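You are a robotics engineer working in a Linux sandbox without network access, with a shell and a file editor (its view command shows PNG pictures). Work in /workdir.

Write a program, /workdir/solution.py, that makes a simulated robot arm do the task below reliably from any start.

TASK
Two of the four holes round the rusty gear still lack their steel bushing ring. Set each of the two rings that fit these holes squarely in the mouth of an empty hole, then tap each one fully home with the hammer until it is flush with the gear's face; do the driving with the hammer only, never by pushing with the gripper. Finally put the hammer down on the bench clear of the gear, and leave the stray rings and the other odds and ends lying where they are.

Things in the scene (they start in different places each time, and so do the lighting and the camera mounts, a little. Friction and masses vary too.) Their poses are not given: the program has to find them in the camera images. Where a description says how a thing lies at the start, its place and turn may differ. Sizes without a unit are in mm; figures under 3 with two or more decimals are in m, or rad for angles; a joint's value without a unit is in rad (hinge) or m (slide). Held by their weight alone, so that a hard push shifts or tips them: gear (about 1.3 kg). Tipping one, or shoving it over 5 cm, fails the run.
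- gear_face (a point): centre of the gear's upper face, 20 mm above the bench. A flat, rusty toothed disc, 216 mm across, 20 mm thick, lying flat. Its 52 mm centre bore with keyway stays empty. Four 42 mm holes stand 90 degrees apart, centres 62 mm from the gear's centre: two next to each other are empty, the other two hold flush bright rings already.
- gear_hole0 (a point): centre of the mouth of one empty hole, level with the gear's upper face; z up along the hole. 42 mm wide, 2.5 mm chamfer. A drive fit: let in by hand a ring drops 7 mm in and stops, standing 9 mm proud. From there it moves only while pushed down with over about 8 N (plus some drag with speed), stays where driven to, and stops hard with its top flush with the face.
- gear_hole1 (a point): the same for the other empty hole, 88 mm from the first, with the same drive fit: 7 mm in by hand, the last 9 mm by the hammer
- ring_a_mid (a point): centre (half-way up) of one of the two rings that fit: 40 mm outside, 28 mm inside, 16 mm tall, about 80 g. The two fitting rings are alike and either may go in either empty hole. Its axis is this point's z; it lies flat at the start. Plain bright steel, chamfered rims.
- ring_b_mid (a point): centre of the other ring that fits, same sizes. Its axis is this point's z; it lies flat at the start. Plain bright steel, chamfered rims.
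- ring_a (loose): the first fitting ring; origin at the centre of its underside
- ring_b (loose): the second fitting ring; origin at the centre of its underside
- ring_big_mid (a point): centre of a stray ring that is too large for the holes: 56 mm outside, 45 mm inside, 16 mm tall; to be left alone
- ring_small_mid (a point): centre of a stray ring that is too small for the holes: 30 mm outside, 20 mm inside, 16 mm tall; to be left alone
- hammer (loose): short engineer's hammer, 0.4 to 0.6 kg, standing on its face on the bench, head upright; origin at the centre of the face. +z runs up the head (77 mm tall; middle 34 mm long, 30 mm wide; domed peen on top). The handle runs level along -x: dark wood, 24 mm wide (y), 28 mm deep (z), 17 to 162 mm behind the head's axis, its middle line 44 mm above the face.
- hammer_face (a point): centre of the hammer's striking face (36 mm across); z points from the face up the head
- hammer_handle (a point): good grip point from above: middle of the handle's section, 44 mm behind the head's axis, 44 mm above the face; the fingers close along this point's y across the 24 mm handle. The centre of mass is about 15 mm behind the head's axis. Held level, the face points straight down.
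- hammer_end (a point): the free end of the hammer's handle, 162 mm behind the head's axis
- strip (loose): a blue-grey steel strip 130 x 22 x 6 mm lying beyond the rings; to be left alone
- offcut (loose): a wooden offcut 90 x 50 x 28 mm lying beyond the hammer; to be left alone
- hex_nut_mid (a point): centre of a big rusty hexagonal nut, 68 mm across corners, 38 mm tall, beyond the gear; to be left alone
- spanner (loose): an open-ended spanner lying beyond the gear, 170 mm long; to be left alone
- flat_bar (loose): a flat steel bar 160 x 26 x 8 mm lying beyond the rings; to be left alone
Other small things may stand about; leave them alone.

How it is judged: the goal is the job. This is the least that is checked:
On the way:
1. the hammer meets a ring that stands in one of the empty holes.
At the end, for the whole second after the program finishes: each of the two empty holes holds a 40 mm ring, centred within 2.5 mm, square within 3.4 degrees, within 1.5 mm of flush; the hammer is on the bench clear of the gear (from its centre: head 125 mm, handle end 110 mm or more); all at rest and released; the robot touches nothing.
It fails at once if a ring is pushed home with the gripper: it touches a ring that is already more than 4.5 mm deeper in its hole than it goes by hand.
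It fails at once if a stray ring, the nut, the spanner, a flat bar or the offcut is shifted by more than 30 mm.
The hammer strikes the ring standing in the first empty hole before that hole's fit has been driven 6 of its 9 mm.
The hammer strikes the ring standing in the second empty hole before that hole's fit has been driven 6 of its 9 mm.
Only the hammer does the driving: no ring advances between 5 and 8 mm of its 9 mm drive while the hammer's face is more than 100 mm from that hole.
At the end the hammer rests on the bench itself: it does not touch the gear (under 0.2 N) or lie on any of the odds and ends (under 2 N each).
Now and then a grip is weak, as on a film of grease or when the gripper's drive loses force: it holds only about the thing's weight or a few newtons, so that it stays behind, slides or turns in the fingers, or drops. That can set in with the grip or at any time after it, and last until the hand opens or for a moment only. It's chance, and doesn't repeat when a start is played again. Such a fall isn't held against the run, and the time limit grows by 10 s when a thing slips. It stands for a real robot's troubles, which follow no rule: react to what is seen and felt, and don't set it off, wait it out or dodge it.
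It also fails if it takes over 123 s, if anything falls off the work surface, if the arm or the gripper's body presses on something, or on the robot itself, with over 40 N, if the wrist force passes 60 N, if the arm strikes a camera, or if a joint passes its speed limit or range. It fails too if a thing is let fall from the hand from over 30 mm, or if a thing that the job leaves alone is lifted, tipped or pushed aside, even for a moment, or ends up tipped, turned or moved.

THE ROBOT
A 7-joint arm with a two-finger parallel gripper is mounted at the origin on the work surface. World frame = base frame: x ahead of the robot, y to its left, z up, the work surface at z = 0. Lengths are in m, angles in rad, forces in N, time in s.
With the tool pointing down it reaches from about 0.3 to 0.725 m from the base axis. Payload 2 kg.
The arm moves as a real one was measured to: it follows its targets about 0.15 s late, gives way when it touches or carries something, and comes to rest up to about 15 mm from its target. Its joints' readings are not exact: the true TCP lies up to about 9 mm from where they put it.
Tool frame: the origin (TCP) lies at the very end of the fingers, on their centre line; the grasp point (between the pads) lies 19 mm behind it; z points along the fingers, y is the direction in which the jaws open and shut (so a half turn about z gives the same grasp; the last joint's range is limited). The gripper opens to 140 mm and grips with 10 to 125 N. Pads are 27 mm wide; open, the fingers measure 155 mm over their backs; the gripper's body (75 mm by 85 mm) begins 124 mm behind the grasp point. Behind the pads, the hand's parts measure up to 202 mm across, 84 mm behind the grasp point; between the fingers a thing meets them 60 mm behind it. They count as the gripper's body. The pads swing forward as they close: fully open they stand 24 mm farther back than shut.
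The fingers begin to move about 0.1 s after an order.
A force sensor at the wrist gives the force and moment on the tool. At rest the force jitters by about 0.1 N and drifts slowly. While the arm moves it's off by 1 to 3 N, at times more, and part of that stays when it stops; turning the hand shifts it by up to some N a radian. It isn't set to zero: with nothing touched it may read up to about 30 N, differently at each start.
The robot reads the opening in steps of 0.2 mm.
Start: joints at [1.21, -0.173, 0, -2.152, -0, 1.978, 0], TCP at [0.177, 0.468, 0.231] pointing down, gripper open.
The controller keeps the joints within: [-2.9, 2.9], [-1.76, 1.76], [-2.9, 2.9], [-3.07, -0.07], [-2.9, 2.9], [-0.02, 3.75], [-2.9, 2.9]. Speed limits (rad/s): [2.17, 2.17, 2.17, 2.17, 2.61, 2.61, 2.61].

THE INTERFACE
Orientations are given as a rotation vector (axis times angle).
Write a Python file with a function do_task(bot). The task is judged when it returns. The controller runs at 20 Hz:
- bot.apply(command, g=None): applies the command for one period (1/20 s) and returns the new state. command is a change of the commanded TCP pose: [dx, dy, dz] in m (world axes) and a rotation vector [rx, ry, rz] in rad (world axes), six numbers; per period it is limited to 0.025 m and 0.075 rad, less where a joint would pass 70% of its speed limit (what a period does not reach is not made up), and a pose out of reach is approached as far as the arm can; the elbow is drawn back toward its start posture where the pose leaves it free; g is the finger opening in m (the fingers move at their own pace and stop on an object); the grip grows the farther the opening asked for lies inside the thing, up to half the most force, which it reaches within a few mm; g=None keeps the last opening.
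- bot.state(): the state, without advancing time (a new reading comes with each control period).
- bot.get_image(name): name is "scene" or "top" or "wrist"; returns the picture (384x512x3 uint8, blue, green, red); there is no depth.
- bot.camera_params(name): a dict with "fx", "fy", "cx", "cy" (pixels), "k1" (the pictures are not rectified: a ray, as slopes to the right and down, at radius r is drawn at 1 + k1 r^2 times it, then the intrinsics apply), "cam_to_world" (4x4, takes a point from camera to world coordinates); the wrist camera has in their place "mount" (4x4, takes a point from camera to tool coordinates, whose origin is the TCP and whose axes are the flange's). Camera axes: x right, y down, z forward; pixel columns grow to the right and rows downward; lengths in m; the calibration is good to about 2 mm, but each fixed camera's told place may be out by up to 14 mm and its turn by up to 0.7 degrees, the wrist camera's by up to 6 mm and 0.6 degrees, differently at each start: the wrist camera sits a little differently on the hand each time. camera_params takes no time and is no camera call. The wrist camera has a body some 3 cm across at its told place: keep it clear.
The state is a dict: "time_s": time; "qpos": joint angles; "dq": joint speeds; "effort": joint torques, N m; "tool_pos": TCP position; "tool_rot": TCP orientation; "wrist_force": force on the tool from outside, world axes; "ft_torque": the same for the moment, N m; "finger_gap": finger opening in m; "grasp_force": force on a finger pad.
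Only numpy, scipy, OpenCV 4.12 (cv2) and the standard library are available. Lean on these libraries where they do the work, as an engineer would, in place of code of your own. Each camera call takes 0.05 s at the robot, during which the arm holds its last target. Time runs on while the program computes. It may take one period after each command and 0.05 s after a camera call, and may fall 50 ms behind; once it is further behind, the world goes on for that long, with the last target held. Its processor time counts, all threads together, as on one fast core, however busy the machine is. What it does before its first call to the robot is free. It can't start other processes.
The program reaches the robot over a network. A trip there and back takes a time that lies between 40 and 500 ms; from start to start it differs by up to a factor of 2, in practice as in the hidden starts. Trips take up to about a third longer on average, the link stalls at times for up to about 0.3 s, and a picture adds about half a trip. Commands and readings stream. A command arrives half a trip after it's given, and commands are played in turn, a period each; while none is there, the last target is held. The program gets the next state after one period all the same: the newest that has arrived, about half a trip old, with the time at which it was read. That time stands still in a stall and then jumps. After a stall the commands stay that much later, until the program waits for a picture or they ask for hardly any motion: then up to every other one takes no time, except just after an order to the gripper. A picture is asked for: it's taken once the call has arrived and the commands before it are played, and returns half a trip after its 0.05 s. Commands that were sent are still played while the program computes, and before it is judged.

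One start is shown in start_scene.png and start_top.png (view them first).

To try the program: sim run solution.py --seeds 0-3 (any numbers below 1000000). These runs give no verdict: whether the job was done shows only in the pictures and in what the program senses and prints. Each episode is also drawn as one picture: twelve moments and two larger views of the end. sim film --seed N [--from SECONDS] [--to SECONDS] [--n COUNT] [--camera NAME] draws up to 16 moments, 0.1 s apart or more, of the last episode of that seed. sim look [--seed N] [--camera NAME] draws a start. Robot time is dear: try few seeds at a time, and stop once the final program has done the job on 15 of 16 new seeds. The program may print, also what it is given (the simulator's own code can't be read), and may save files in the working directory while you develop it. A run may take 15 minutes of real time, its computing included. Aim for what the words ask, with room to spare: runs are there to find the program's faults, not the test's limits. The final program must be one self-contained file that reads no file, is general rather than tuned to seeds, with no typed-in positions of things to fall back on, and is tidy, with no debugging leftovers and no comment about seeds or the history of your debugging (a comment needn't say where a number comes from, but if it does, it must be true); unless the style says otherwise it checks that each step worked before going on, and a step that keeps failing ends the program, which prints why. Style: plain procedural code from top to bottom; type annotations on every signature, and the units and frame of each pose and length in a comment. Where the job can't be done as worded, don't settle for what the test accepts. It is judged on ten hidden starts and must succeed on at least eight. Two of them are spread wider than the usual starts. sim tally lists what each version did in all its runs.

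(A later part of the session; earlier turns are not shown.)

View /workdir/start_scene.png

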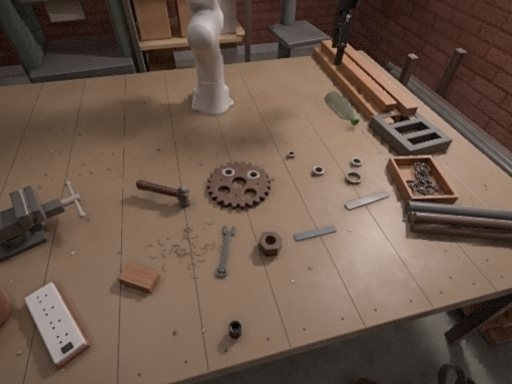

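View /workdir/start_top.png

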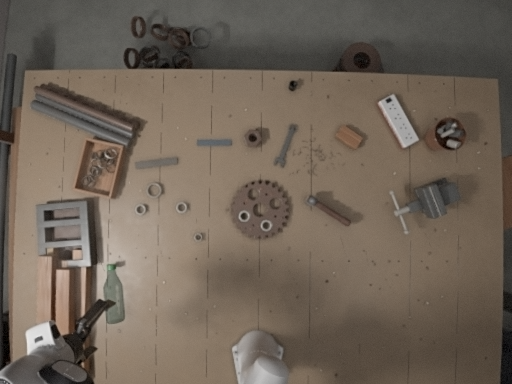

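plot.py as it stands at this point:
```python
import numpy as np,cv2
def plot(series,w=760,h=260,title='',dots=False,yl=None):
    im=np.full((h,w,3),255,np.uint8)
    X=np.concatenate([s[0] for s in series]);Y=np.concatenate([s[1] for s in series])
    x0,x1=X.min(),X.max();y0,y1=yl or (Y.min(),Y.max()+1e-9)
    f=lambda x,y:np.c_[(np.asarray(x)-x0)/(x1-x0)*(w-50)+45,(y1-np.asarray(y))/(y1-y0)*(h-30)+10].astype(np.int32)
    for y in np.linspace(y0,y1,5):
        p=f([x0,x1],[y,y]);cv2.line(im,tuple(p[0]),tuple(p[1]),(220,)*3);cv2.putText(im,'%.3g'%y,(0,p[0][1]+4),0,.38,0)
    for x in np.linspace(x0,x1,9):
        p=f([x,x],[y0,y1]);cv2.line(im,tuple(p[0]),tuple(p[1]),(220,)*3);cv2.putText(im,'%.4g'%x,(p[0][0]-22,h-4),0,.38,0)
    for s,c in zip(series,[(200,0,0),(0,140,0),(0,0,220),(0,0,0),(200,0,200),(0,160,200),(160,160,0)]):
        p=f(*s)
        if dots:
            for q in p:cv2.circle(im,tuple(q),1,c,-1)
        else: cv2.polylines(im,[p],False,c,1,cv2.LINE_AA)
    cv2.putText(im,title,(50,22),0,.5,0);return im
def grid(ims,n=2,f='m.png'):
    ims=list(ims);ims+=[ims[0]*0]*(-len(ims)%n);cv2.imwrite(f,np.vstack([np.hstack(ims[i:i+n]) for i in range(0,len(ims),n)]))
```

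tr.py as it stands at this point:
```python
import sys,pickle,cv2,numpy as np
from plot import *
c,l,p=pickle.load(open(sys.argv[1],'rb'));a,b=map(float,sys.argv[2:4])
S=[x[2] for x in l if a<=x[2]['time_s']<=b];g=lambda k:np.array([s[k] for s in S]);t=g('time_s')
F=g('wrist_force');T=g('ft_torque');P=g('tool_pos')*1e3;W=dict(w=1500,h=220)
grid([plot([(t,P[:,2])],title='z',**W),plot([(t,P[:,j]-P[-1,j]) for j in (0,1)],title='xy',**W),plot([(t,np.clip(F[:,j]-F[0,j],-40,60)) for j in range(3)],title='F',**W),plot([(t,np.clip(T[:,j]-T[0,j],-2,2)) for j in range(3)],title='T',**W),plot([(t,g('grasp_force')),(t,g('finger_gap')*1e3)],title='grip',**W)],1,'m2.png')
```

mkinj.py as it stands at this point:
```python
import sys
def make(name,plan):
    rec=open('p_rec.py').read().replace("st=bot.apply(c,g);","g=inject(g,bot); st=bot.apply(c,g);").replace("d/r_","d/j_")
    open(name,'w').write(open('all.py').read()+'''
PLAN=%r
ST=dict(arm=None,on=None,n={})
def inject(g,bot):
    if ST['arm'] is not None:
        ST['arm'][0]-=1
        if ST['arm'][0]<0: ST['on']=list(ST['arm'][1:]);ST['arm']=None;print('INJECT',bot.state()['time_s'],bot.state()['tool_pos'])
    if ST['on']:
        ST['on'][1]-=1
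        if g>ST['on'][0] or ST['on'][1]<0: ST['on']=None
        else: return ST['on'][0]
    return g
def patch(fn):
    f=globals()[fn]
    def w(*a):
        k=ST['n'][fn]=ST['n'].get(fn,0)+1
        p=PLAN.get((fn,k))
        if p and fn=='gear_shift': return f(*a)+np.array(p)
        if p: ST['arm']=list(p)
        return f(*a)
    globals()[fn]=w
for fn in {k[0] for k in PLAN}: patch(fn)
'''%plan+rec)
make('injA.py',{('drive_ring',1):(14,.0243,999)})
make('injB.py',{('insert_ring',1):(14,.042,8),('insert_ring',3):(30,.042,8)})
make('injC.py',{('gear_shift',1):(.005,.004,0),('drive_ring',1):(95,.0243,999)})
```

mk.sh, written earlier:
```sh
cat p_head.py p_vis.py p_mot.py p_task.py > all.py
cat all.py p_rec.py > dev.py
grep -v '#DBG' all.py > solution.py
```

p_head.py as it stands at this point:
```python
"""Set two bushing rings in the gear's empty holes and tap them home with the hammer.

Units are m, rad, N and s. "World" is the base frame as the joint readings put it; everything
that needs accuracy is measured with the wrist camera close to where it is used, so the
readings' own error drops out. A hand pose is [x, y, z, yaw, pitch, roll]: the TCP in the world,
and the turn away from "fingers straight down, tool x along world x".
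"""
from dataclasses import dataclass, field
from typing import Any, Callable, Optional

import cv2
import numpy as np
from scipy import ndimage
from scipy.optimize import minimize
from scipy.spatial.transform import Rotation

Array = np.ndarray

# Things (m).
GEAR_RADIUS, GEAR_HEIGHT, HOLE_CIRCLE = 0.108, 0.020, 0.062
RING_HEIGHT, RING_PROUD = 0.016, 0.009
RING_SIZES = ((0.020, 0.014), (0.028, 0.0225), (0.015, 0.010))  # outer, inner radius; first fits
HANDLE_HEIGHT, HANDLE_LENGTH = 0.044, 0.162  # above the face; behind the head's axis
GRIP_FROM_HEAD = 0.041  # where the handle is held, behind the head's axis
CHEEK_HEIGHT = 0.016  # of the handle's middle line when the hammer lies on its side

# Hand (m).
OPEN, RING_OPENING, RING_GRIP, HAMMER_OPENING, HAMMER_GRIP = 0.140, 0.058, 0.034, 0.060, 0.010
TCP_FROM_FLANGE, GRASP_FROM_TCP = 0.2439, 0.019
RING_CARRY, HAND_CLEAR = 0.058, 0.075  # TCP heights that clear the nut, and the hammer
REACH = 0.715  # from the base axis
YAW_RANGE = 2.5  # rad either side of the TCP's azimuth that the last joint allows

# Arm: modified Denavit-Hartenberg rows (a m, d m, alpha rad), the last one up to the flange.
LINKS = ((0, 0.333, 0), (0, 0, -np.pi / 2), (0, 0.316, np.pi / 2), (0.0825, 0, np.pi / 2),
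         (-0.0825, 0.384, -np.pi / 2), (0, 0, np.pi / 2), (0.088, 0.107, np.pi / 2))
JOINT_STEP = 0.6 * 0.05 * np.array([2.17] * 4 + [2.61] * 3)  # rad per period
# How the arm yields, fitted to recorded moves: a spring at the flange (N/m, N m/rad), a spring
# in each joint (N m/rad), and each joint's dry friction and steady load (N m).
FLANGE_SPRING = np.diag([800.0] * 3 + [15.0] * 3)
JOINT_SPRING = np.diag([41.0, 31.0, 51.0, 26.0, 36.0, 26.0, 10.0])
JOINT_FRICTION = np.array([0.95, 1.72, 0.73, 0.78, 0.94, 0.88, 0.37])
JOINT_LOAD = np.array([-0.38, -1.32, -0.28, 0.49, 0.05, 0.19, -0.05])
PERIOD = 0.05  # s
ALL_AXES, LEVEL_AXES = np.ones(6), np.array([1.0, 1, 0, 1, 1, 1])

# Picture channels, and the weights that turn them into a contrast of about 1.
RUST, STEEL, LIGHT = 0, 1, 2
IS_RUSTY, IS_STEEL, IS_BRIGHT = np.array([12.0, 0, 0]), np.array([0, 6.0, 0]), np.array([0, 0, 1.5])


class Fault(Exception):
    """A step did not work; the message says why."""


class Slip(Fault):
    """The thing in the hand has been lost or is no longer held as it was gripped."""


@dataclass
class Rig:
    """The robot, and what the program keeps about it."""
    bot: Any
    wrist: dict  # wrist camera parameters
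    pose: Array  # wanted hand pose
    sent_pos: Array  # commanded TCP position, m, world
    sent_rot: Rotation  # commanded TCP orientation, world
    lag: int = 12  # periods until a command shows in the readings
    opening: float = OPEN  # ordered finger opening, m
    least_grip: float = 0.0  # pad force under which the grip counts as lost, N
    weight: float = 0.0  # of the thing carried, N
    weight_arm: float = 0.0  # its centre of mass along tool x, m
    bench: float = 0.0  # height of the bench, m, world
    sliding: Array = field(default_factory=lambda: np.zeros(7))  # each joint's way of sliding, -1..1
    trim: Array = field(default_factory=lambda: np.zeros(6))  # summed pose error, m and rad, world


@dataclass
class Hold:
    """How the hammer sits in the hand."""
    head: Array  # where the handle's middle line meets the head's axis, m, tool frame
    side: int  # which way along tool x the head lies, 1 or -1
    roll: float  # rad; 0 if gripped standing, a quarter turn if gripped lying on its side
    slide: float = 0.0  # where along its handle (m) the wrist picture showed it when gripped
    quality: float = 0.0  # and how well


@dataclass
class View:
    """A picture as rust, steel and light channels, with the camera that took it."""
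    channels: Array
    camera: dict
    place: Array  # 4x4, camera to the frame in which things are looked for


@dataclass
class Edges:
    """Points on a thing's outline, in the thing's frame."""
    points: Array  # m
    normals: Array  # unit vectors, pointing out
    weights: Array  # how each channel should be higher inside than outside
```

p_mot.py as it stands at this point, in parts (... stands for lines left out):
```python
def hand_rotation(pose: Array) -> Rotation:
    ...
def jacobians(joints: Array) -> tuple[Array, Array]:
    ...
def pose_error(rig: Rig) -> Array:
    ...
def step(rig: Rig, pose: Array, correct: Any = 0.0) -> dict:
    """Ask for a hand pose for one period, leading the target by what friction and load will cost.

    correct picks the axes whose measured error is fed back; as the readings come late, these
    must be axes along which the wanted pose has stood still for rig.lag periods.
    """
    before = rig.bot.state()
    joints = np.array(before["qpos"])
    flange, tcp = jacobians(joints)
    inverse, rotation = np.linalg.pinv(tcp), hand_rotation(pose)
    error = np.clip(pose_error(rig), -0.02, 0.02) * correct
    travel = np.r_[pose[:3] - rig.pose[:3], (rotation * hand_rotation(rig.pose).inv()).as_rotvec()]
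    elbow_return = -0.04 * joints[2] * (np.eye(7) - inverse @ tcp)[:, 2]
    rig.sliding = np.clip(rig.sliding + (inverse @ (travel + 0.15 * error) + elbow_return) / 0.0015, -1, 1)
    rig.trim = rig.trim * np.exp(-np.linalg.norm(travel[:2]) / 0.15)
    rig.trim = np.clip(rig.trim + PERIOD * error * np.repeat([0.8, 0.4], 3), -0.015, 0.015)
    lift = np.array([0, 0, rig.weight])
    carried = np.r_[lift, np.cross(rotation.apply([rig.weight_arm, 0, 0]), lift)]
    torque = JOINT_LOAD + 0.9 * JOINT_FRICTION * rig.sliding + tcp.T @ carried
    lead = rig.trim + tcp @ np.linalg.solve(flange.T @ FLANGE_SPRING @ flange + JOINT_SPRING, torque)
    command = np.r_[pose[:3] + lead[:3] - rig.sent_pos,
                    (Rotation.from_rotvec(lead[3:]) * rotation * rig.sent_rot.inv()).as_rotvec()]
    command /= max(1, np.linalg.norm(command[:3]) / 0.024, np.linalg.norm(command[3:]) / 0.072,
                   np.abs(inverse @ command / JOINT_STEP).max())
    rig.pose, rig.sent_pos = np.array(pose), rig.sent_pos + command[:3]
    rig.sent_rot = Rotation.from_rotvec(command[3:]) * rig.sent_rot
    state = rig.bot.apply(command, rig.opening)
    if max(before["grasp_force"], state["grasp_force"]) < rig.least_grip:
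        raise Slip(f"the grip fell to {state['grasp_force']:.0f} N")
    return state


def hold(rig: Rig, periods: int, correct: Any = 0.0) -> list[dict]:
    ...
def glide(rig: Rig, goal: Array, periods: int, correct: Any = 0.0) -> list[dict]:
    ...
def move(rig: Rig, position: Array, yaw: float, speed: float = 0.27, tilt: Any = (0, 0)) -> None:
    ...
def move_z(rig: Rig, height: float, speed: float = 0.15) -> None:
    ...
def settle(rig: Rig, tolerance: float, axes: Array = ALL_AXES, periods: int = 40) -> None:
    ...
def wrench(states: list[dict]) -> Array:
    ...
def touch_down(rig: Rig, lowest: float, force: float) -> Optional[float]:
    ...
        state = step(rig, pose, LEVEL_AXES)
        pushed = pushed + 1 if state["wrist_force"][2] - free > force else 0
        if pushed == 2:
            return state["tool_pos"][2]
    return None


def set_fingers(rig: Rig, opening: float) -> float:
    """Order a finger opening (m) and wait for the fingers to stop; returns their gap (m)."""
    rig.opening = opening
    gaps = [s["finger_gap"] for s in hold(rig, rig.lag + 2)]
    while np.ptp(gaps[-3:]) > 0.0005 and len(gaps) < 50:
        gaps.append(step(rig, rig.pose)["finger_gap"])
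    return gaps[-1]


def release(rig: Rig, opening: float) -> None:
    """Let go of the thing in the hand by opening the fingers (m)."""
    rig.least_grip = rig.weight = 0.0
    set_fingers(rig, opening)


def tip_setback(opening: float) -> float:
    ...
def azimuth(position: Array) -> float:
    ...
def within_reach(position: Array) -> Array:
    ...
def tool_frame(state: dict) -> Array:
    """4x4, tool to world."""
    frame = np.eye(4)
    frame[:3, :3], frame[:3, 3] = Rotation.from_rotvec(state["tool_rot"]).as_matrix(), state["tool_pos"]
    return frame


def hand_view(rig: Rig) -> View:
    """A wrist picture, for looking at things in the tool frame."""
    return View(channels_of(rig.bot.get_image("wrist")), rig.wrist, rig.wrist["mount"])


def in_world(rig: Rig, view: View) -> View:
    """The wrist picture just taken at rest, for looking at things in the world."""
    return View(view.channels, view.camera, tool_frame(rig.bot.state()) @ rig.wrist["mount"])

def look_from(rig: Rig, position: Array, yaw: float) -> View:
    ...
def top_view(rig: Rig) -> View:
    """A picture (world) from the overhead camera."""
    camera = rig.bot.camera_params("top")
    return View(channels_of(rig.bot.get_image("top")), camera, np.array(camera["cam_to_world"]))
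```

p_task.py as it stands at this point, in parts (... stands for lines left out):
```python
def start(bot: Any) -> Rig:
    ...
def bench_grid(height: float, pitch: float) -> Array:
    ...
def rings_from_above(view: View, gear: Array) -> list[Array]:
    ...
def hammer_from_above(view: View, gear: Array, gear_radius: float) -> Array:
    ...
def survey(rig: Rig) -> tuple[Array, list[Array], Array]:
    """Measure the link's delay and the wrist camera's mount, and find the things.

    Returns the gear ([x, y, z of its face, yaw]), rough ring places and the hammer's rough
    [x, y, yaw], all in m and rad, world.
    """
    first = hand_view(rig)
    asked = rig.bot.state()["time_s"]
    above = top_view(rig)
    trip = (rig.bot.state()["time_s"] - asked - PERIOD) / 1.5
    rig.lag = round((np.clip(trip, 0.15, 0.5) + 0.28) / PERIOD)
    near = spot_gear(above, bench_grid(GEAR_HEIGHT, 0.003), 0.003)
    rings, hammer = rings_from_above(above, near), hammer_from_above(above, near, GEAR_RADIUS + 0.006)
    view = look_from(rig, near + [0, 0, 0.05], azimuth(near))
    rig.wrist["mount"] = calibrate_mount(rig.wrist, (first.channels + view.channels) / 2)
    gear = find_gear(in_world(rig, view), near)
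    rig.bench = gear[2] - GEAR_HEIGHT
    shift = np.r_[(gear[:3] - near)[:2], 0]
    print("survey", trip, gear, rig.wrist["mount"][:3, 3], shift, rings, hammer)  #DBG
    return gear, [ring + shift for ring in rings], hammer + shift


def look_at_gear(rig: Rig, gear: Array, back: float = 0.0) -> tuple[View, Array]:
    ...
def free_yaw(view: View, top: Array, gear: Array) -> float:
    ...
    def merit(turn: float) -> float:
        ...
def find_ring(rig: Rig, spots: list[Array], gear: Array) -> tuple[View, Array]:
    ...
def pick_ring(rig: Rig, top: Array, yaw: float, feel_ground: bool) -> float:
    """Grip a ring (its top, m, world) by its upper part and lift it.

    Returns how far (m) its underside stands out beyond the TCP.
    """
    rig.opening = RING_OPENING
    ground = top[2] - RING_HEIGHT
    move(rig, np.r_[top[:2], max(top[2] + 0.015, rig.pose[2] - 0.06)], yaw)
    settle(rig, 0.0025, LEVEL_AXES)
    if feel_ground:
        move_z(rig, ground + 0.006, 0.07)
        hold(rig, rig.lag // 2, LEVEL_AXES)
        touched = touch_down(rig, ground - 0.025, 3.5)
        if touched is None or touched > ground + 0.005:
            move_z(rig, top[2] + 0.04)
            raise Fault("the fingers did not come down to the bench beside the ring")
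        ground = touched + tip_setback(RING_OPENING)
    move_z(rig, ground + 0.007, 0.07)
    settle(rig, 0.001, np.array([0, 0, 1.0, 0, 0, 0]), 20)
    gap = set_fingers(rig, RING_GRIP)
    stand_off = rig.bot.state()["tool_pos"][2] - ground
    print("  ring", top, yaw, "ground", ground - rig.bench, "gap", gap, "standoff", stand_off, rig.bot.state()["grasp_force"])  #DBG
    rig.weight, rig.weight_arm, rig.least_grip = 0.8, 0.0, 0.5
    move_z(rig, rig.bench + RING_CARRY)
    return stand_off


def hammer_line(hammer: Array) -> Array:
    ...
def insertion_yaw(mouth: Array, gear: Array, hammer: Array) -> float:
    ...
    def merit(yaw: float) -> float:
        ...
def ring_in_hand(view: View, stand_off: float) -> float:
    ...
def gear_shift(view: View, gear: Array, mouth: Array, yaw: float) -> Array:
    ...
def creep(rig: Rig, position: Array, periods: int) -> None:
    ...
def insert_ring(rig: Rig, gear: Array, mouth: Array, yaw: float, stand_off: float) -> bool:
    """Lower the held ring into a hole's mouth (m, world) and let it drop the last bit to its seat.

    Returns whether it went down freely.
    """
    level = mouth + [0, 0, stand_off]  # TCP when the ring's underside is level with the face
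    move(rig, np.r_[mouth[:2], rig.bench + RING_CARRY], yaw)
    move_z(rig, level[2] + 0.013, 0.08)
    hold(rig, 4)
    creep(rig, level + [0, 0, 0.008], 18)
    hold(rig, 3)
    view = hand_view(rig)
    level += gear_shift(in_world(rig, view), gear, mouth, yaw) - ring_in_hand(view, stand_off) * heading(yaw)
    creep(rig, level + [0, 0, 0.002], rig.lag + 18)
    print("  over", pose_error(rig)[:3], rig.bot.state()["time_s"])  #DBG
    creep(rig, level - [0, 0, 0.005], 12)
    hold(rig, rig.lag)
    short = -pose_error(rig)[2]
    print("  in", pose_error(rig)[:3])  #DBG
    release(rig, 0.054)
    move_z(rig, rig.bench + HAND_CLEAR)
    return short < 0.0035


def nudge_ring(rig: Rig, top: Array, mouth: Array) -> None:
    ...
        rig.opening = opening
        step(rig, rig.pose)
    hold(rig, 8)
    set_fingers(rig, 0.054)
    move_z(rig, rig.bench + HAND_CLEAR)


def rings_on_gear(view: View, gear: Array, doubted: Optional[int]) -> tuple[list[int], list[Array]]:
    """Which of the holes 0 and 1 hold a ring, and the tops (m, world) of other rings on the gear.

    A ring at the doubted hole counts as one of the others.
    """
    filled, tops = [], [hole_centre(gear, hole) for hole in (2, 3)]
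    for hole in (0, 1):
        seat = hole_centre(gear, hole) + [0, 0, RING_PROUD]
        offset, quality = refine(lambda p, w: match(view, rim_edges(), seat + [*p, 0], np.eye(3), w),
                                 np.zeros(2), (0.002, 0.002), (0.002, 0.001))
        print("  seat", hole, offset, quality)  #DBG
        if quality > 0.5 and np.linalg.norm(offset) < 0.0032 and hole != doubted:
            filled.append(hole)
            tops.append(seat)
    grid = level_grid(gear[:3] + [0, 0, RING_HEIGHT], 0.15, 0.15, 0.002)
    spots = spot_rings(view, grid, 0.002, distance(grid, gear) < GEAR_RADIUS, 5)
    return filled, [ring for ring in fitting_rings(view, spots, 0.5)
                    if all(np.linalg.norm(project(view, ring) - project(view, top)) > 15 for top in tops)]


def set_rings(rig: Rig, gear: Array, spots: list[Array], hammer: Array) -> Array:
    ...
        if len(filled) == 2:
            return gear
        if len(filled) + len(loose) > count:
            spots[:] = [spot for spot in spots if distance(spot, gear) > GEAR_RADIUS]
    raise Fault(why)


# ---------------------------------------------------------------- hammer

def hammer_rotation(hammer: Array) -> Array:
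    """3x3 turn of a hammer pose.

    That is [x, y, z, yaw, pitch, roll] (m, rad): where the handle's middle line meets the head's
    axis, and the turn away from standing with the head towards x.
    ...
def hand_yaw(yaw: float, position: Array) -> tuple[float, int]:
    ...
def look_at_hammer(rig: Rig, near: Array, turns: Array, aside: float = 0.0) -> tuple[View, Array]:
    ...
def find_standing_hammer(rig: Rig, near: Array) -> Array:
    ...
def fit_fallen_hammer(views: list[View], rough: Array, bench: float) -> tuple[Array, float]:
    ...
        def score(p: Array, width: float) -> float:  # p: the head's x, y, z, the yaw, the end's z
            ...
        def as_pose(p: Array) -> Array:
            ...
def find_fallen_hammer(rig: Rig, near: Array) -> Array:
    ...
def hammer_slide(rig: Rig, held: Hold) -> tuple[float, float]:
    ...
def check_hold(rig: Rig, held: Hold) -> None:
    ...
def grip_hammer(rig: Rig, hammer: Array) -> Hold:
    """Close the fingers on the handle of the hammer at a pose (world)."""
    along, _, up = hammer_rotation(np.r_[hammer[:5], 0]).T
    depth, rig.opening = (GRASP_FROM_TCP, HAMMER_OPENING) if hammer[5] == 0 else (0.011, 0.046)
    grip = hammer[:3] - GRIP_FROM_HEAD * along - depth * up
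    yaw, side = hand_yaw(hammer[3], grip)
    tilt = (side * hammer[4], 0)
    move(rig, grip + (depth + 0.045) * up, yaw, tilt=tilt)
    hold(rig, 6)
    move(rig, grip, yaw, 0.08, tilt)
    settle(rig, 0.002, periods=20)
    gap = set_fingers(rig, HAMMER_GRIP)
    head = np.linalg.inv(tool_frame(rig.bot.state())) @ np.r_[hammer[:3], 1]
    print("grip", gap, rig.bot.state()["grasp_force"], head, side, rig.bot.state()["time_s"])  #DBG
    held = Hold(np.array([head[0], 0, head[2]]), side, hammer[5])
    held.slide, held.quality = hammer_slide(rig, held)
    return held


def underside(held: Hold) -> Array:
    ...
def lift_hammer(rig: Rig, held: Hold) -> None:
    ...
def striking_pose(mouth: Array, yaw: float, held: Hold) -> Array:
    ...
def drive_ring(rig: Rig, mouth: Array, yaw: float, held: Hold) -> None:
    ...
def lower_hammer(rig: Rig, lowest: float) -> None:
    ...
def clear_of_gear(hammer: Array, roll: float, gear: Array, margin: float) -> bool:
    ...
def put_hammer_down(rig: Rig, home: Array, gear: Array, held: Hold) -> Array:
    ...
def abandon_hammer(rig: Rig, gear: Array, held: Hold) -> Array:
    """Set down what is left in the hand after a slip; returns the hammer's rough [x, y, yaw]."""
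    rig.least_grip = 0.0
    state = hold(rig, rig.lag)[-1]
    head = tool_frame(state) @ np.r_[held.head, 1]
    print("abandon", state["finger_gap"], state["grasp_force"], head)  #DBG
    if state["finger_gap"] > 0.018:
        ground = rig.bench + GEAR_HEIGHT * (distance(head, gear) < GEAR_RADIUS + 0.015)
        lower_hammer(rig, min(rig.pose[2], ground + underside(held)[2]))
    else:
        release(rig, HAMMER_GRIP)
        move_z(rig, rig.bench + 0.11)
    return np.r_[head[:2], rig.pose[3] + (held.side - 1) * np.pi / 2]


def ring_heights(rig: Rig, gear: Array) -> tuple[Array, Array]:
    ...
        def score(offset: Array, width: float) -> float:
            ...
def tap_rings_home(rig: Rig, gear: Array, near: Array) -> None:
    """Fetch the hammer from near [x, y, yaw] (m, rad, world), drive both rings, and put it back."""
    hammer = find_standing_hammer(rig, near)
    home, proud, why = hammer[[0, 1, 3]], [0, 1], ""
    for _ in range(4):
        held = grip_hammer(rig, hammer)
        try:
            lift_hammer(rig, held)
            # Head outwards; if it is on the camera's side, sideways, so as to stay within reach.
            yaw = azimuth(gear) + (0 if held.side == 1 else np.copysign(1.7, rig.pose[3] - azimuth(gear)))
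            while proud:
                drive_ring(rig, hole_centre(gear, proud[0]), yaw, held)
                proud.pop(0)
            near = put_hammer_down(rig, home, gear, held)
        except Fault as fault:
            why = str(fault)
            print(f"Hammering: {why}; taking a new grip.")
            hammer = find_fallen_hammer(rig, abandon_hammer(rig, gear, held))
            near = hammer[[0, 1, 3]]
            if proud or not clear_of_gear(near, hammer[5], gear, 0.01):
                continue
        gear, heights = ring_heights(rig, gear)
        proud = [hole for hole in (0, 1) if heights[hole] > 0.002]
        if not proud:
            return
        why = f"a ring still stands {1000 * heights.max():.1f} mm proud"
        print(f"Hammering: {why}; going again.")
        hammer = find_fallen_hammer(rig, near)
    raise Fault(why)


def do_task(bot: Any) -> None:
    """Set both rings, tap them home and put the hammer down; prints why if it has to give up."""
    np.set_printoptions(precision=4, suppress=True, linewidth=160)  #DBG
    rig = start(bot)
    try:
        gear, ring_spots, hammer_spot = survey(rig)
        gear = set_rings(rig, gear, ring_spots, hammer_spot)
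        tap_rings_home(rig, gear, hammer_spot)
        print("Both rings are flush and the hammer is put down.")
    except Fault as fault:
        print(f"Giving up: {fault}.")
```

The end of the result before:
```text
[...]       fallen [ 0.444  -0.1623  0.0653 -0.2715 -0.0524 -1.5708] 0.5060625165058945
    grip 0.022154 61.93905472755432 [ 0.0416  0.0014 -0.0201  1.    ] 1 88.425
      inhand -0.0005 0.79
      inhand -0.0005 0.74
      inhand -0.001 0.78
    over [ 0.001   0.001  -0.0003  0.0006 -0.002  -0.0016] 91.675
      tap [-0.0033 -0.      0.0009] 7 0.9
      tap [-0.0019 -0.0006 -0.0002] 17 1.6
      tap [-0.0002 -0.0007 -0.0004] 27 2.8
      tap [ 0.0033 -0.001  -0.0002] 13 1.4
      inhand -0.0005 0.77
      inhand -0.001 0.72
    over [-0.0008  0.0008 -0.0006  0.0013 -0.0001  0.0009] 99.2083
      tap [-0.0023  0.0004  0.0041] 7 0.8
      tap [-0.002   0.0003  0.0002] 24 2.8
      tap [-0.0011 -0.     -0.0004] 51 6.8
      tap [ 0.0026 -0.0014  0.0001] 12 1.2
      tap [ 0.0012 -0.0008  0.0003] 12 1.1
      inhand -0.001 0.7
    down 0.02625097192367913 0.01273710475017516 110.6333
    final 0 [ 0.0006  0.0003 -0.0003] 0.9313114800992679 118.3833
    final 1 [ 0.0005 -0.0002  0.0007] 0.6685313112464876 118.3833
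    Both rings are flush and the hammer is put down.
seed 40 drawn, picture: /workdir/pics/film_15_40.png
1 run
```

```bash
cd /workdir; python - <<'E'
import pickle,cv2
from plot import grid
c,l,p=pickle.load(open('d/j_85969.pkl','rb'))
o=[p[4][1],p[5][1]]+[cv2.resize(p[i][1][y:y+128,x:x+171],(512,384),interpolation=cv2.INTER_CUBIC) for i,x,y in((6,200,160),(7,250,180),(8,250,180))]+[p[7][1]]
grid(o,3)
E
python tr.py d/j_85969.pkl 24 34
```

View /workdir/m.png

View /workdir/m2.png

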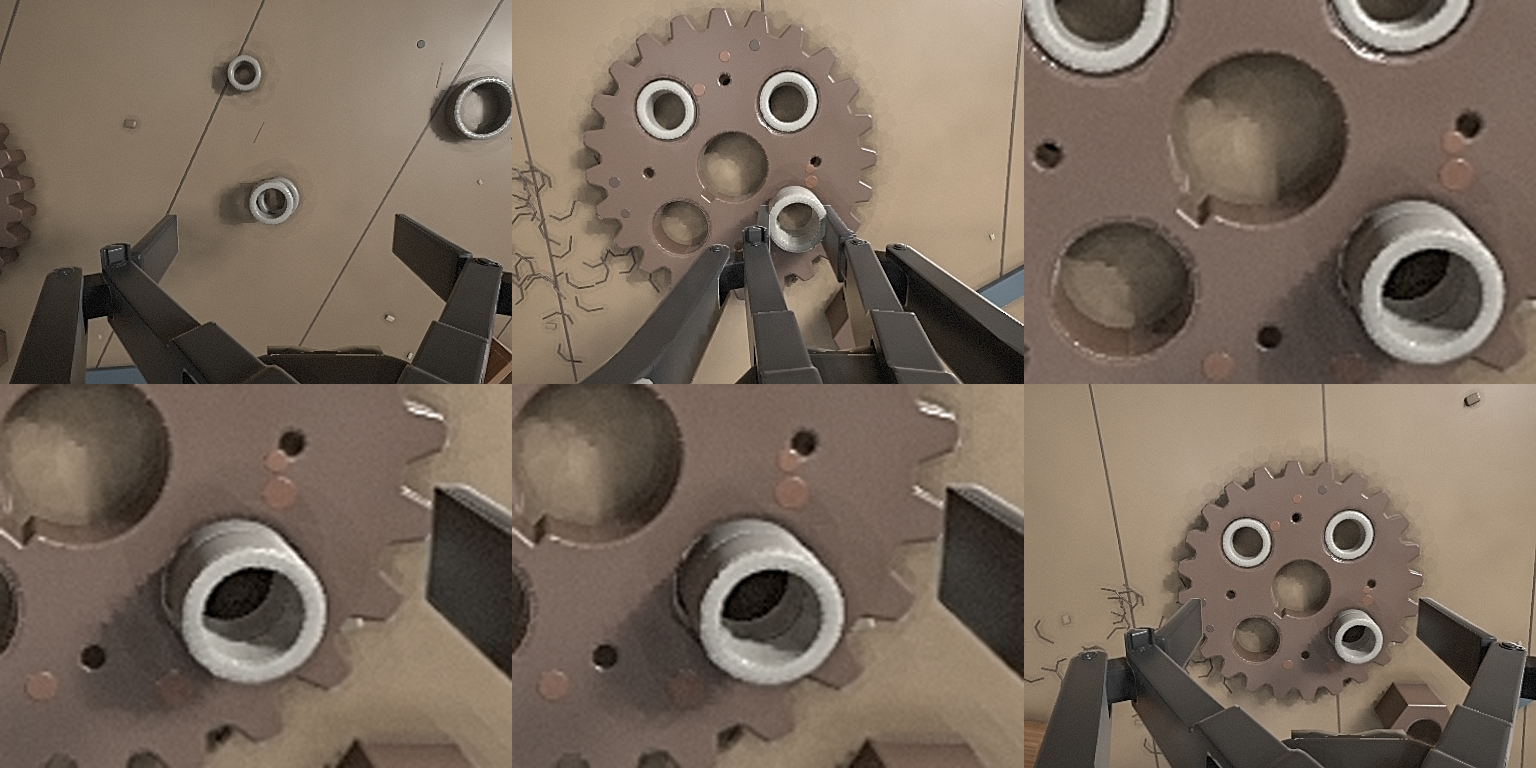

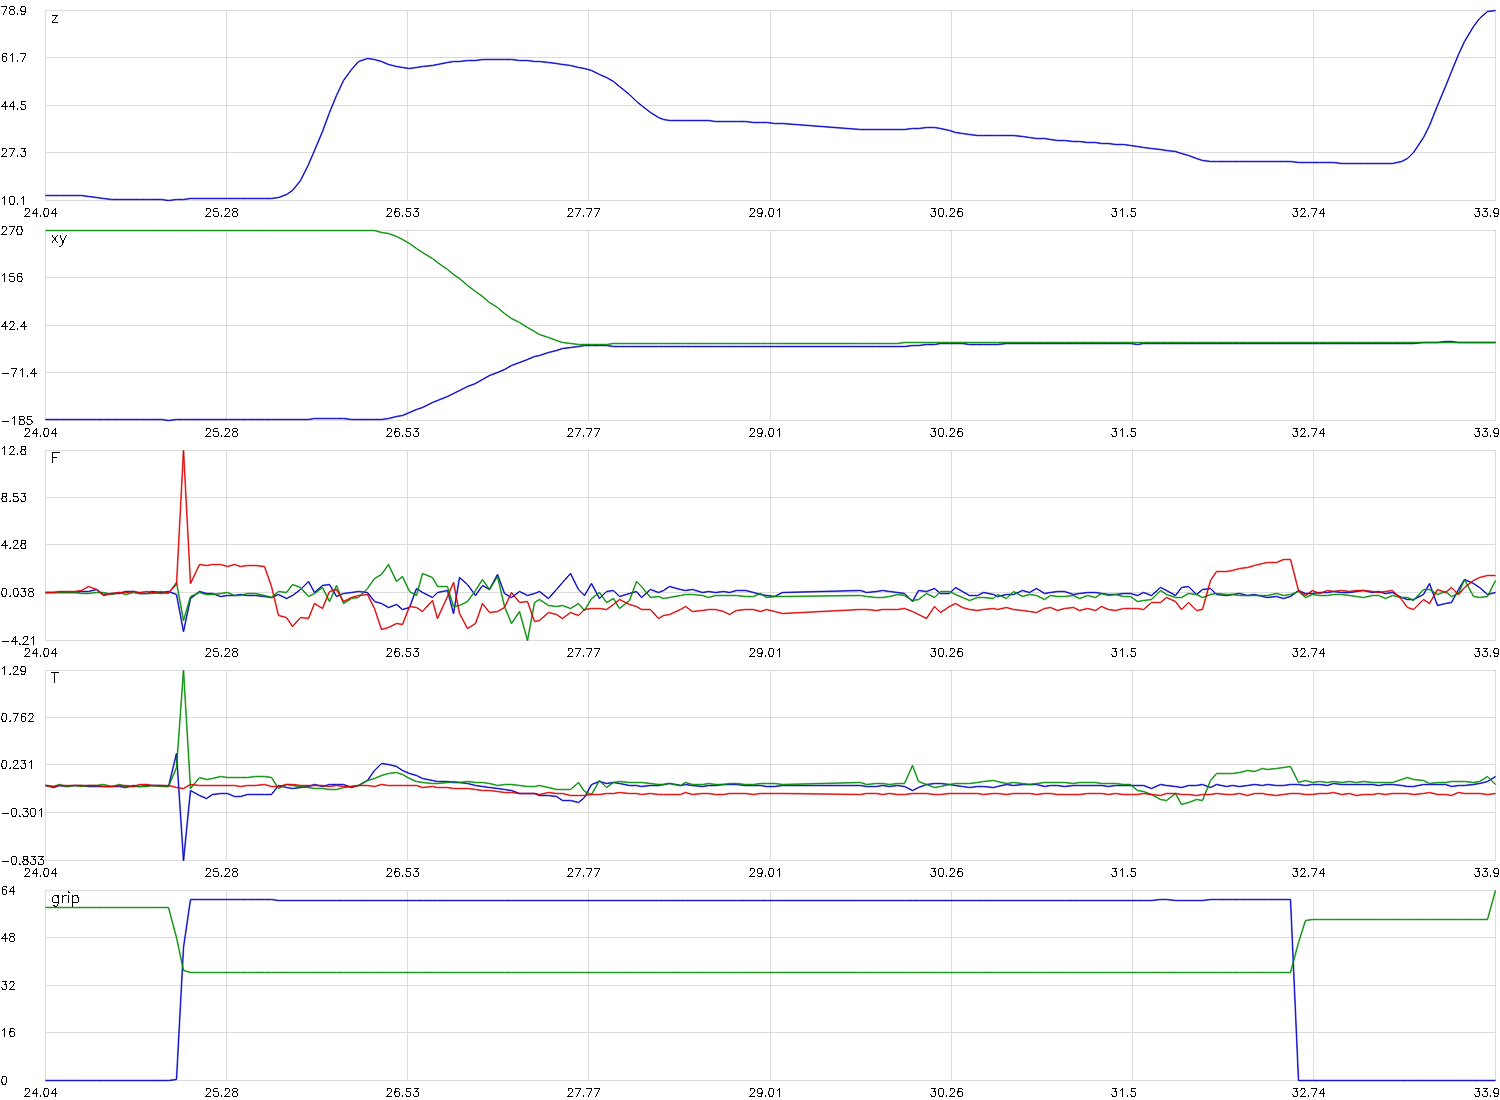

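```bash
cd /workdir; cat > t12.py <<'E'
exec(open('all.py').read())
import pickle,glob
np.set_printoptions(precision=1,suppress=True,linewidth=150)
E=gear_edges();n=68*2+48;E2=Edges(E.points[:n],E.normals[:n],E.weights[:n])
E3=joined([circle_edges(hole_centre(np.zeros(4),h),.02,IS_BRIGHT+IS_STEEL/2,48) for h in(2,3)]+[Edges(E.points[136:n],E.normals[136:n],E.weights[136:n])])
for f,g0 in (('r_97959',[.609,-.0834,.0224,3.74]),('r_87567',[.5012,.0133,.0217,.529]),('j_33706',[.5,-.1366,.0207,3.533]),('r_68459',[.684,-.133,.0224,3.26]),('j_17244',[.635,.0095,.022,3.667])):
    c,l,p=pickle.load(open(f'd/{f}.pkl','rb'));cam=c['wrist'];g0=np.array(g0)
    m=calibrate_mount(cam,(channels_of(p[0][1])+channels_of(p[2][1]))/2)
    V=[View(channels_of(x[1]),cam,tool_frame(x[2])@m) for x in p[-2:]];G=[fit_gear(v,g0) for v in V];out=[]
    for EE in (None,E2,E3):
        GG=G if EE is None else [np.r_[(r:=refine(lambda q,w:match(v,EE,np.r_[q[:2],g[2]],yawed(q[2]),w),g[[0,1,3]],(.001,.001,.01),(.0015,.001))[0])[:2],g[2],r[2]] for v,g in zip(V,G)]
        out.append(np.array([refine(lambda o,w:np.mean([match(v,rim_edges(),hole_centre(g,h)+o,np.eye(3),w) for v,g in zip(V,GG)]),np.zeros(3),(.001,.001,.002),(.0015,.001))[0][2] for h in range(4)])*1e3)
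    print(f,*out,(G[1]-G[0])*1e3)
E
python t12.py
```

View /workdir/pics/film_13_4.png

```text
r_97959 [ 0.4 -0.3 -1.7  1.1] [ 0.3 -0.6 -2.   0.7] [ 0.1 -0.4 -2.2  0.6] [ 0.3 -2.3 -0.5 -2.2]
r_87567 [-0.5 -0.6  1.7  1.5] [-0.  -1.6  1.3  1.7] [-0.5 -2.   1.2  1.6] [ 1.1 -2.5 -1.1 -9.2]
j_33706 [-0.3  0.6  1.1  0.1] [-0.4  1.2  0.8 -0.1] [-0.6  0.6  0.9  0.1] [ 0.3 -2.1 -1.2 -3.4]
r_68459 [-0.7 -0.1  1.9  0.6] [-1.2 -0.5  1.4  0.4] [-1.3 -0.5  1.3  0.3] [-0.  -1.8 -0.5 -5.2]
j_17244 [-2.8 -1.2  0.   0.4] [-2.5 -0.4 -0.5 -0.1] [-2.4 -0.7 -0.   0.2] [ 0.1 -2.3 -0.1 -9.2]
```

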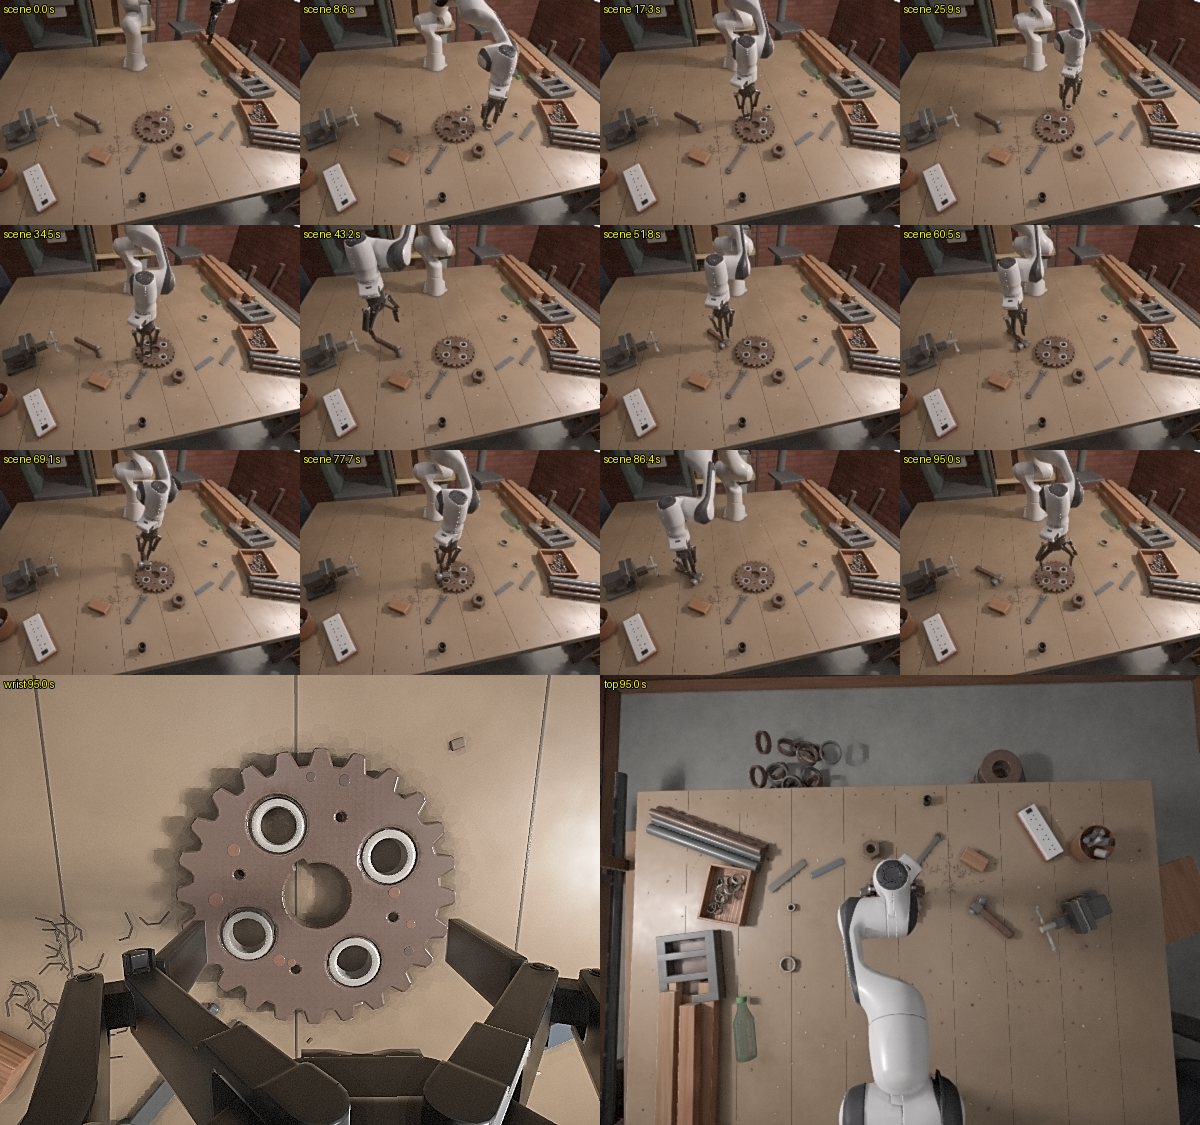

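```bash
cd /workdir; python - <<'E'
s=open('p_head.py').read()
s=s.replace("    opening: float = OPEN","    trips: list[float] = field(default_factory=list)  # measured round trips of the link, s\n    opening: float = OPEN")
s=s.replace("PERIOD = 0.05  # s","PERIOD, TIME_LIMIT = 0.05, 123.0  # s")
s=s.replace("    least_grip:","    read_at: float = -1.0  # time of the reading last fed back, s\n    least_grip:")
open('p_head.py','w').write(s)
s=open('p_mot.py').read()
s=s.replace('''    error = np.clip(pose_error(rig), -0.02, 0.02) * correct
''','''    usable = before["time_s"] > rig.read_at and np.linalg.norm(tcp[:3] @ before["dq"]) < 0.04
    error, rig.read_at = np.clip(pose_error(rig), -0.02, 0.02) * correct * usable, before["time_s"]
''')
a=s.index('def set_fingers');b=s.index('def release')
s=s[:a]+'''def set_fingers(rig: Rig, opening: float) -> None:
    """Order a finger opening (m) and wait until the fingers have reached it or press on a thing."""
    closing, rig.opening = opening < rig.opening, opening
    for _ in range(rig.lag + 25):
        state = step(rig, rig.pose)
        if state["grasp_force"] > 5 if closing else state["finger_gap"] > opening - 0.001:
            break
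    hold(rig, 2)


'''+s[b:]
s=s.replace('''def hand_view(rig: Rig) -> View:
    """A wrist picture, for looking at things in the tool frame."""
    return View(channels_of(rig.bot.get_image("wrist")), rig.wrist, rig.wrist["mount"])
''','''def picture(rig: Rig, camera: str) -> Array:
    """The channels of a new picture; the time it takes keeps the link's delay up to date."""
    asked = rig.bot.state()["time_s"]
    image = rig.bot.get_image(camera)
    rig.trips.append((rig.bot.state()["time_s"] - asked - PERIOD) / 1.5)
    rig.lag = round((np.clip(np.median(rig.trips), 0.15, 0.55) + 0.26) / PERIOD)
    return channels_of(image)


def hand_view(rig: Rig) -> View:
    """A wrist picture, for looking at things in the tool frame."""
    return View(picture(rig, "wrist"), rig.wrist, rig.wrist["mount"])
''').replace('channels_of(rig.bot.get_image("top"))','picture(rig, "top")')
open('p_mot.py','w').write(s)
s=open('p_task.py').read()
a=s.index('    first = hand_view(rig)');b=s.index('    near = spot_gear')
s=s[:a]+"    first, above = hand_view(rig), top_view(rig)\n"+s[b:]
s=s.replace("Measure the link's delay and the wrist camera's mount, and find the things.","Measure the wrist camera's mount and find the things.")
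s=s.replace('print("survey", trip, gear, rig.wrist["mount"][:3, 3], shift, rings, hammer)','print("survey", rig.lag, gear, rig.wrist["mount"][:3, 3], shift, len(rings), hammer)')
s=s.replace("    gap = set_fingers(rig, RING_GRIP)","    set_fingers(rig, RING_GRIP)").replace('"gap", gap,','').replace("    gap = set_fingers(rig, HAMMER_GRIP)","    set_fingers(rig, HAMMER_GRIP)").replace('print("grip", gap,','print("grip", rig.lag,')
s=s.replace("level - [0, 0, 0.005], 12","level - [0, 0, 0.0045], 12").replace("return short < 0.0035","return short < 0.003")
a=s.index('def rings_on_gear');b=s.index('# ---------------------------------------------------------------- hammer')
s=s[:a]+'''def rim_offset(view: View, top: Array) -> tuple[Array, float]:
    """The level offset (m, world) from top at which a fitting ring's rim shows, and how well."""
    edges = rim_edges()
    offset, quality = refine(lambda p, w: match(view, edges, top + [*p, 0], np.eye(3), w),
                             np.zeros(2), (0.002, 0.002), (0.002, 0.001))
    return np.r_[offset, 0], quality


def rings_on_gear(view: View, gear: Array, doubted: Optional[int]) -> tuple[list[int], list[Array]]:
    """Which of the holes 0 and 1 hold a ring, and the tops (m, world) of other rings on the gear.

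    A ring at the doubted hole counts as one of the others.
    """
    filled, loose, known = [], [], [hole_centre(gear, hole) for hole in (2, 3)]
    for hole in (0, 1):
        seat = hole_centre(gear, hole) + [0, 0, RING_PROUD]
        stacked = seat + [0, 0, RING_HEIGHT]
        (offset, quality), (stack_offset, stack_quality) = rim_offset(view, seat), rim_offset(view, stacked)
        print("  seat", hole, offset, round(quality, 2), stack_offset, round(stack_quality, 2))  #DBG
        if stack_quality > max(0.7, quality + 0.15) and np.linalg.norm(stack_offset) < 0.008:
            filled.append(hole)
            loose.append(stacked + stack_offset)
        elif quality > 0.5 and np.linalg.norm(offset) < 0.0032 and hole != doubted:
            filled.append(hole)
            known.append(seat)
    grid = level_grid(gear[:3] + [0, 0, RING_HEIGHT], 0.15, 0.15, 0.002)
    for ring in fitting_rings(view, spot_rings(view, grid, 0.002, distance(grid, gear) < GEAR_RADIUS, 5), 0.5):
        if all(np.linalg.norm(project(view, ring) - project(view, top)) > 15 for top in known + loose):
            loose.append(ring)
    return filled, loose


def set_rings(rig: Rig, gear: Array, spots: list[Array], hammer: Array) -> Array:
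    """Stand a ring in each empty hole; returns the gear's latest pose (m, rad, world).

    spots are rough places of rings (m, world), and hammer its rough [x, y, yaw].
    """
    filled, loose, view, nudged, why = [], [], None, False, ""
    for _ in range(6):
        if loose:
            top = loose.pop(0)
        else:
            view, top = find_ring(rig, spots, gear)
        hole = min({0, 1} - set(filled), key=lambda h: distance(hole_centre(gear, h), top))
        mouth, doubted, why = hole_centre(gear, hole), None, "a ring does not stand squarely in its hole"
        nudged = distance(top, mouth) < 0.013 and not nudged
        try:
            if nudged:
                nudge_ring(rig, top, mouth)
            else:
                on_bench = distance(top, gear) > GEAR_RADIUS
                stand_off = pick_ring(rig, top, free_yaw(view, top, gear), on_bench)
                went_in = insert_ring(rig, gear, mouth, insertion_yaw(mouth, gear, hammer), stand_off)
                doubted = None if went_in else hole
        except Fault as fault:
            why, lost_at = str(fault), np.array(rig.bot.state()["tool_pos"])
            print(f"Setting a ring: {why}; looking for it again.")
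            release(rig, RING_OPENING)
            move_z(rig, rig.bench + HAND_CLEAR)
            if distance(lost_at, gear) > GEAR_RADIUS - 0.04:
                spots.insert(0, lost_at)
            if distance(lost_at, gear) > GEAR_RADIUS + 0.07:
                continue
        view, gear = look_at_gear(rig, gear)
        filled, loose = rings_on_gear(view, gear, doubted)
        print("gear", gear, filled, loose, rig.bot.state()["time_s"])  #DBG
        if len(filled) == 2:
            return gear
    raise Fault(why)


'''+s[b:]
s=s.replace('''        gear, heights = ring_heights(rig, gear)
        proud = [hole for hole in (0, 1) if heights[hole] > 0.002]
''','''        if rig.bot.state()["time_s"] > TIME_LIMIT - 10:
            print("No time is left to look the rings over; both were felt to reach their stop.")
            hold(rig, rig.lag)
            return
        gear, heights = ring_heights(rig, gear)
        proud = [hole for hole in (0, 1) if heights[hole] > 0.003]
''')
s=s.replace("        release(rig, HAMMER_GRIP)\n","        rig.weight = 0.0\n")
s=s.replace('print("Both rings are flush and the hammer is put down.")','print("Both rings are driven home and the hammer is put down.")')
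open('p_task.py','w').write(s)
E
sh mk.sh; python mkinj.py; sim run injB.py --seeds 6,7
```

```text
seed 6: ran (86.0 s, 0.63 s of it while the program computed)
  peaks (forces smoothed over 0.04 s; joint_speed as a share of its limit): {'wrist_N': 19.19, 'joint_speed': 0.39}
  printed:
    d/j_85969.pkl
    survey 11 [ 0.6651 -0.0381  0.0213  5.5051] [-0.0704  0.0166 -0.2168] [ 0.0061 -0.0021  0.    ] 6 [ 0.5454 -0.325   0.2094]
      ring [0.4416 0.4036 0.0173] 0.7404289049030919 ground 0.0019249582523092335 standoff 0.007291736996454953 46.423140660335775
    INJECT 15.4667 [0.4535 0.3865 0.0582]
    Setting a ring: the grip fell to 0 N; looking for it again.
      ring [0.5296 0.2732 0.0173] -0.22184470626969682 ground 0.001657132280689571 standoff 0.007085186918520777 60.43513995195099
      shift [0.0016 0.0001] 0.7
      held -0.012 0.41
      over [ 0.0007 -0.0013 -0.0012] 31.625
      in [ 0.0012  0.0002 -0.0035]
      seat 0 [ 0.0071 -0.0108  0.    ] 0.14 [ 0.0025 -0.0003  0.    ] 0.03
      seat 1 [-0.0002 -0.0005  0.    ] 0.48 [ 0.0069 -0.0009  0.    ] 0.74
    gear [ 0.6664 -0.0378  0.0208  5.5057] [1] [array([0.7167, 0.0055, 0.0458])] 35.65
      ring [0.7167 0.0055 0.0458] 0.007687658163188031 ground 0.028492614191751604 standoff 0.008081909636775374 47.31767805807749
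    INJECT 42.2417 [ 0.7085 -0.083   0.0478]
    Setting a ring: the grip fell to 0 N; looking for it again.
      seat 0 [-0.0008  0.0005  0.    ] 0.81 [0.003  0.0019 0.    ] 0.04
      seat 1 [-0.0003 -0.0011  0.    ] 0.88 [ 0.0049 -0.0011  0.    ] 0.02
    gear [ 0.6666 -0.0378  0.0211  5.5072] [0, 1] [] 45.7667
    hammer [ 0.5436 -0.3215  0.2898] 0.7890209483018313 48.9167
    grip 11 61.24133348464966 [ 0.0404  0.     -0.0195  1.    ] 1 52.1667
      inhand 0.0015 0.62
      inhand 0.0015 0.63
      inhand 0.0015 0.53
    over [ 0.0005  0.0012  0.0005  0.002  -0.0002 -0.0012] 57.85
      tap [-0.0011 -0.001   0.0041] 7 0.7
      tap [ 0.0002 -0.0004  0.0006] 7 0.8
      tap [-0.0024  0.0005 -0.0003] 27 3.8
      tap [ 0.0014 -0.0003 -0.0002] 11 1.2
      tap [-0.0009  0.0002 -0.0004] 18 1.9
      inhand 0.0015 0.52
      inhand 0.0015 0.56
    over [ 0.0001  0.0005  0.0012  0.0047 -0.0036 -0.0009] 66.625
      tap [-0.0014 -0.0002  0.004 ] 9 0.8
      tap [ 0.     -0.0001  0.0004] 6 0.9
      tap [-0.0023 -0.0002 -0.0008] 33 4.7
      tap [ 0.0017 -0.0001 -0.0003] 12 1.2
      tap [ 0.001  -0.0001 -0.0002] 16 1.7
      inhand 0.0015 0.56
    down 0.025230084545018724 0.013806187098064828 77.9667
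    final 0 [ 0.0014  0.0001 -0.0003] 0.6637605291960954 84.4667
    final 1 [ 0.0008 -0.0004 -0.0008] 0.8603577612001683 84.4667
    Both rings are driven home and the hammer is put down.
seed 7: ran (88.47 s, 0.68 s of it while the program computed)
  peaks (forces smoothed over 0.04 s; joint_speed as a share of its limit): {'wrist_N': 18.59, 'joint_speed': 0.37}
  printed:
    d/j_20724.pkl
    survey 9 [ 0.5927 -0.0228  0.0217  4.5702] [-0.0703  0.0137 -0.2202] [ 0.0027 -0.0018  0.    ] 2 [ 0.4468 -0.4485  3.9794]
      ring [0.3941 0.3894 0.0177] 0.7793843877983566 ground 0.0012320447843314972 standoff 0.007363248365256758 46.43256762094097
    INJECT 14.4 [0.4009 0.3798 0.06  ]
    Setting a ring: the grip fell to 0 N; looking for it again.
      ring [0.4743 0.253  0.0177] 1.3625843021943302 ground 0.0012868883913321714 standoff 0.007208161954583622 45.52100078513945
      shift [ 0.0001 -0.0004] 0.63
      held -0.0012 0.6
      over [ 0.0002 -0.0001 -0.002 ] 30.1167
      in [ 0.0005 -0.0002 -0.0002]
      seat 0 [0.002  0.0002 0.    ] 0.06 [-0.      0.0029  0.    ] 0.04
      seat 1 [ 0.0005 -0.0003  0.    ] 0.88 [ 0.0014 -0.0036  0.    ] 0.04
    gear [ 0.5936 -0.0223  0.0216  4.574 ] [1] [] 33.7167
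      ring [0.4637 0.3021 0.0177] 0.5774142818779466 ground 0.0012361997842389415 standoff 0.007225440404218228 45.23219234944264
    INJECT 43.3583 [0.5284 0.0835 0.0609]
    Setting a ring: the grip fell to 0 N; looking for it again.
      seat 0 [-0.0001  0.0017  0.    ] 0.91 [-0.004   0.0059  0.    ] 0.51
      seat 1 [ 0.0006 -0.0002  0.    ] 0.87 [0.0059 0.0031 0.    ] 0.04
    gear [ 0.5933 -0.0222  0.0217  4.5747] [0, 1] [] 46.9083
    hammer [ 0.4489 -0.4538  4.0281] 0.8728952855364602 51.2833
    grip 9 61.36352062225342 [ 0.0414 -0.0006 -0.0185  1.    ] 1 54.9333
      inhand -0.003 0.83
      inhand -0.003 0.83
      inhand -0.0035 0.73
    over [ 0.0004  0.0001  0.0001  0.0013 -0.0011  0.0008] 60.4
      tap [-0.0007 -0.0001  0.003 ] 7 0.9
      tap [-0.0003 -0.0005 -0.0008] 7 0.8
      tap [-0.0008 -0.0003 -0.0015] 13 1.5
      tap [ 0.0022 -0.0007 -0.0013] 15 2.3
      tap [ 0.0011  0.0001 -0.0013] 12 1.4
      inhand -0.003 0.72
      inhand -0.0035 0.68
    over [-0.0007  0.0007 -0.     -0.0012  0.0011 -0.0005] 68.5833
      tap [-0.0014 -0.001   0.0037] 6 0.8
      tap [-0.001  -0.0001 -0.0007] 8 1.0
      tap [-0.0013  0.0002 -0.0016] 26 3.2
      tap [ 0.0022 -0.0004 -0.0011] 11 1.0
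      tap [-0.0007 -0.0001 -0.0012] 10 1.3
      inhand -0.003 0.63
    down 0.02688847086083008 0.015173888227444601 79.5
    final 0 [ 0.0014  0.001  -0.001 ] 0.9408018276947716 86.9917
    final 1 [ 0.0026  0.0008 -0.0036] 0.5956598133869424 86.9917
    Both rings are driven home and the hammer is put down.
seed 6 drawn, picture: /workdir/pics/film_17_6.png
seed 7 drawn, picture: /workdir/pics/film_17_7.png
2 run
```

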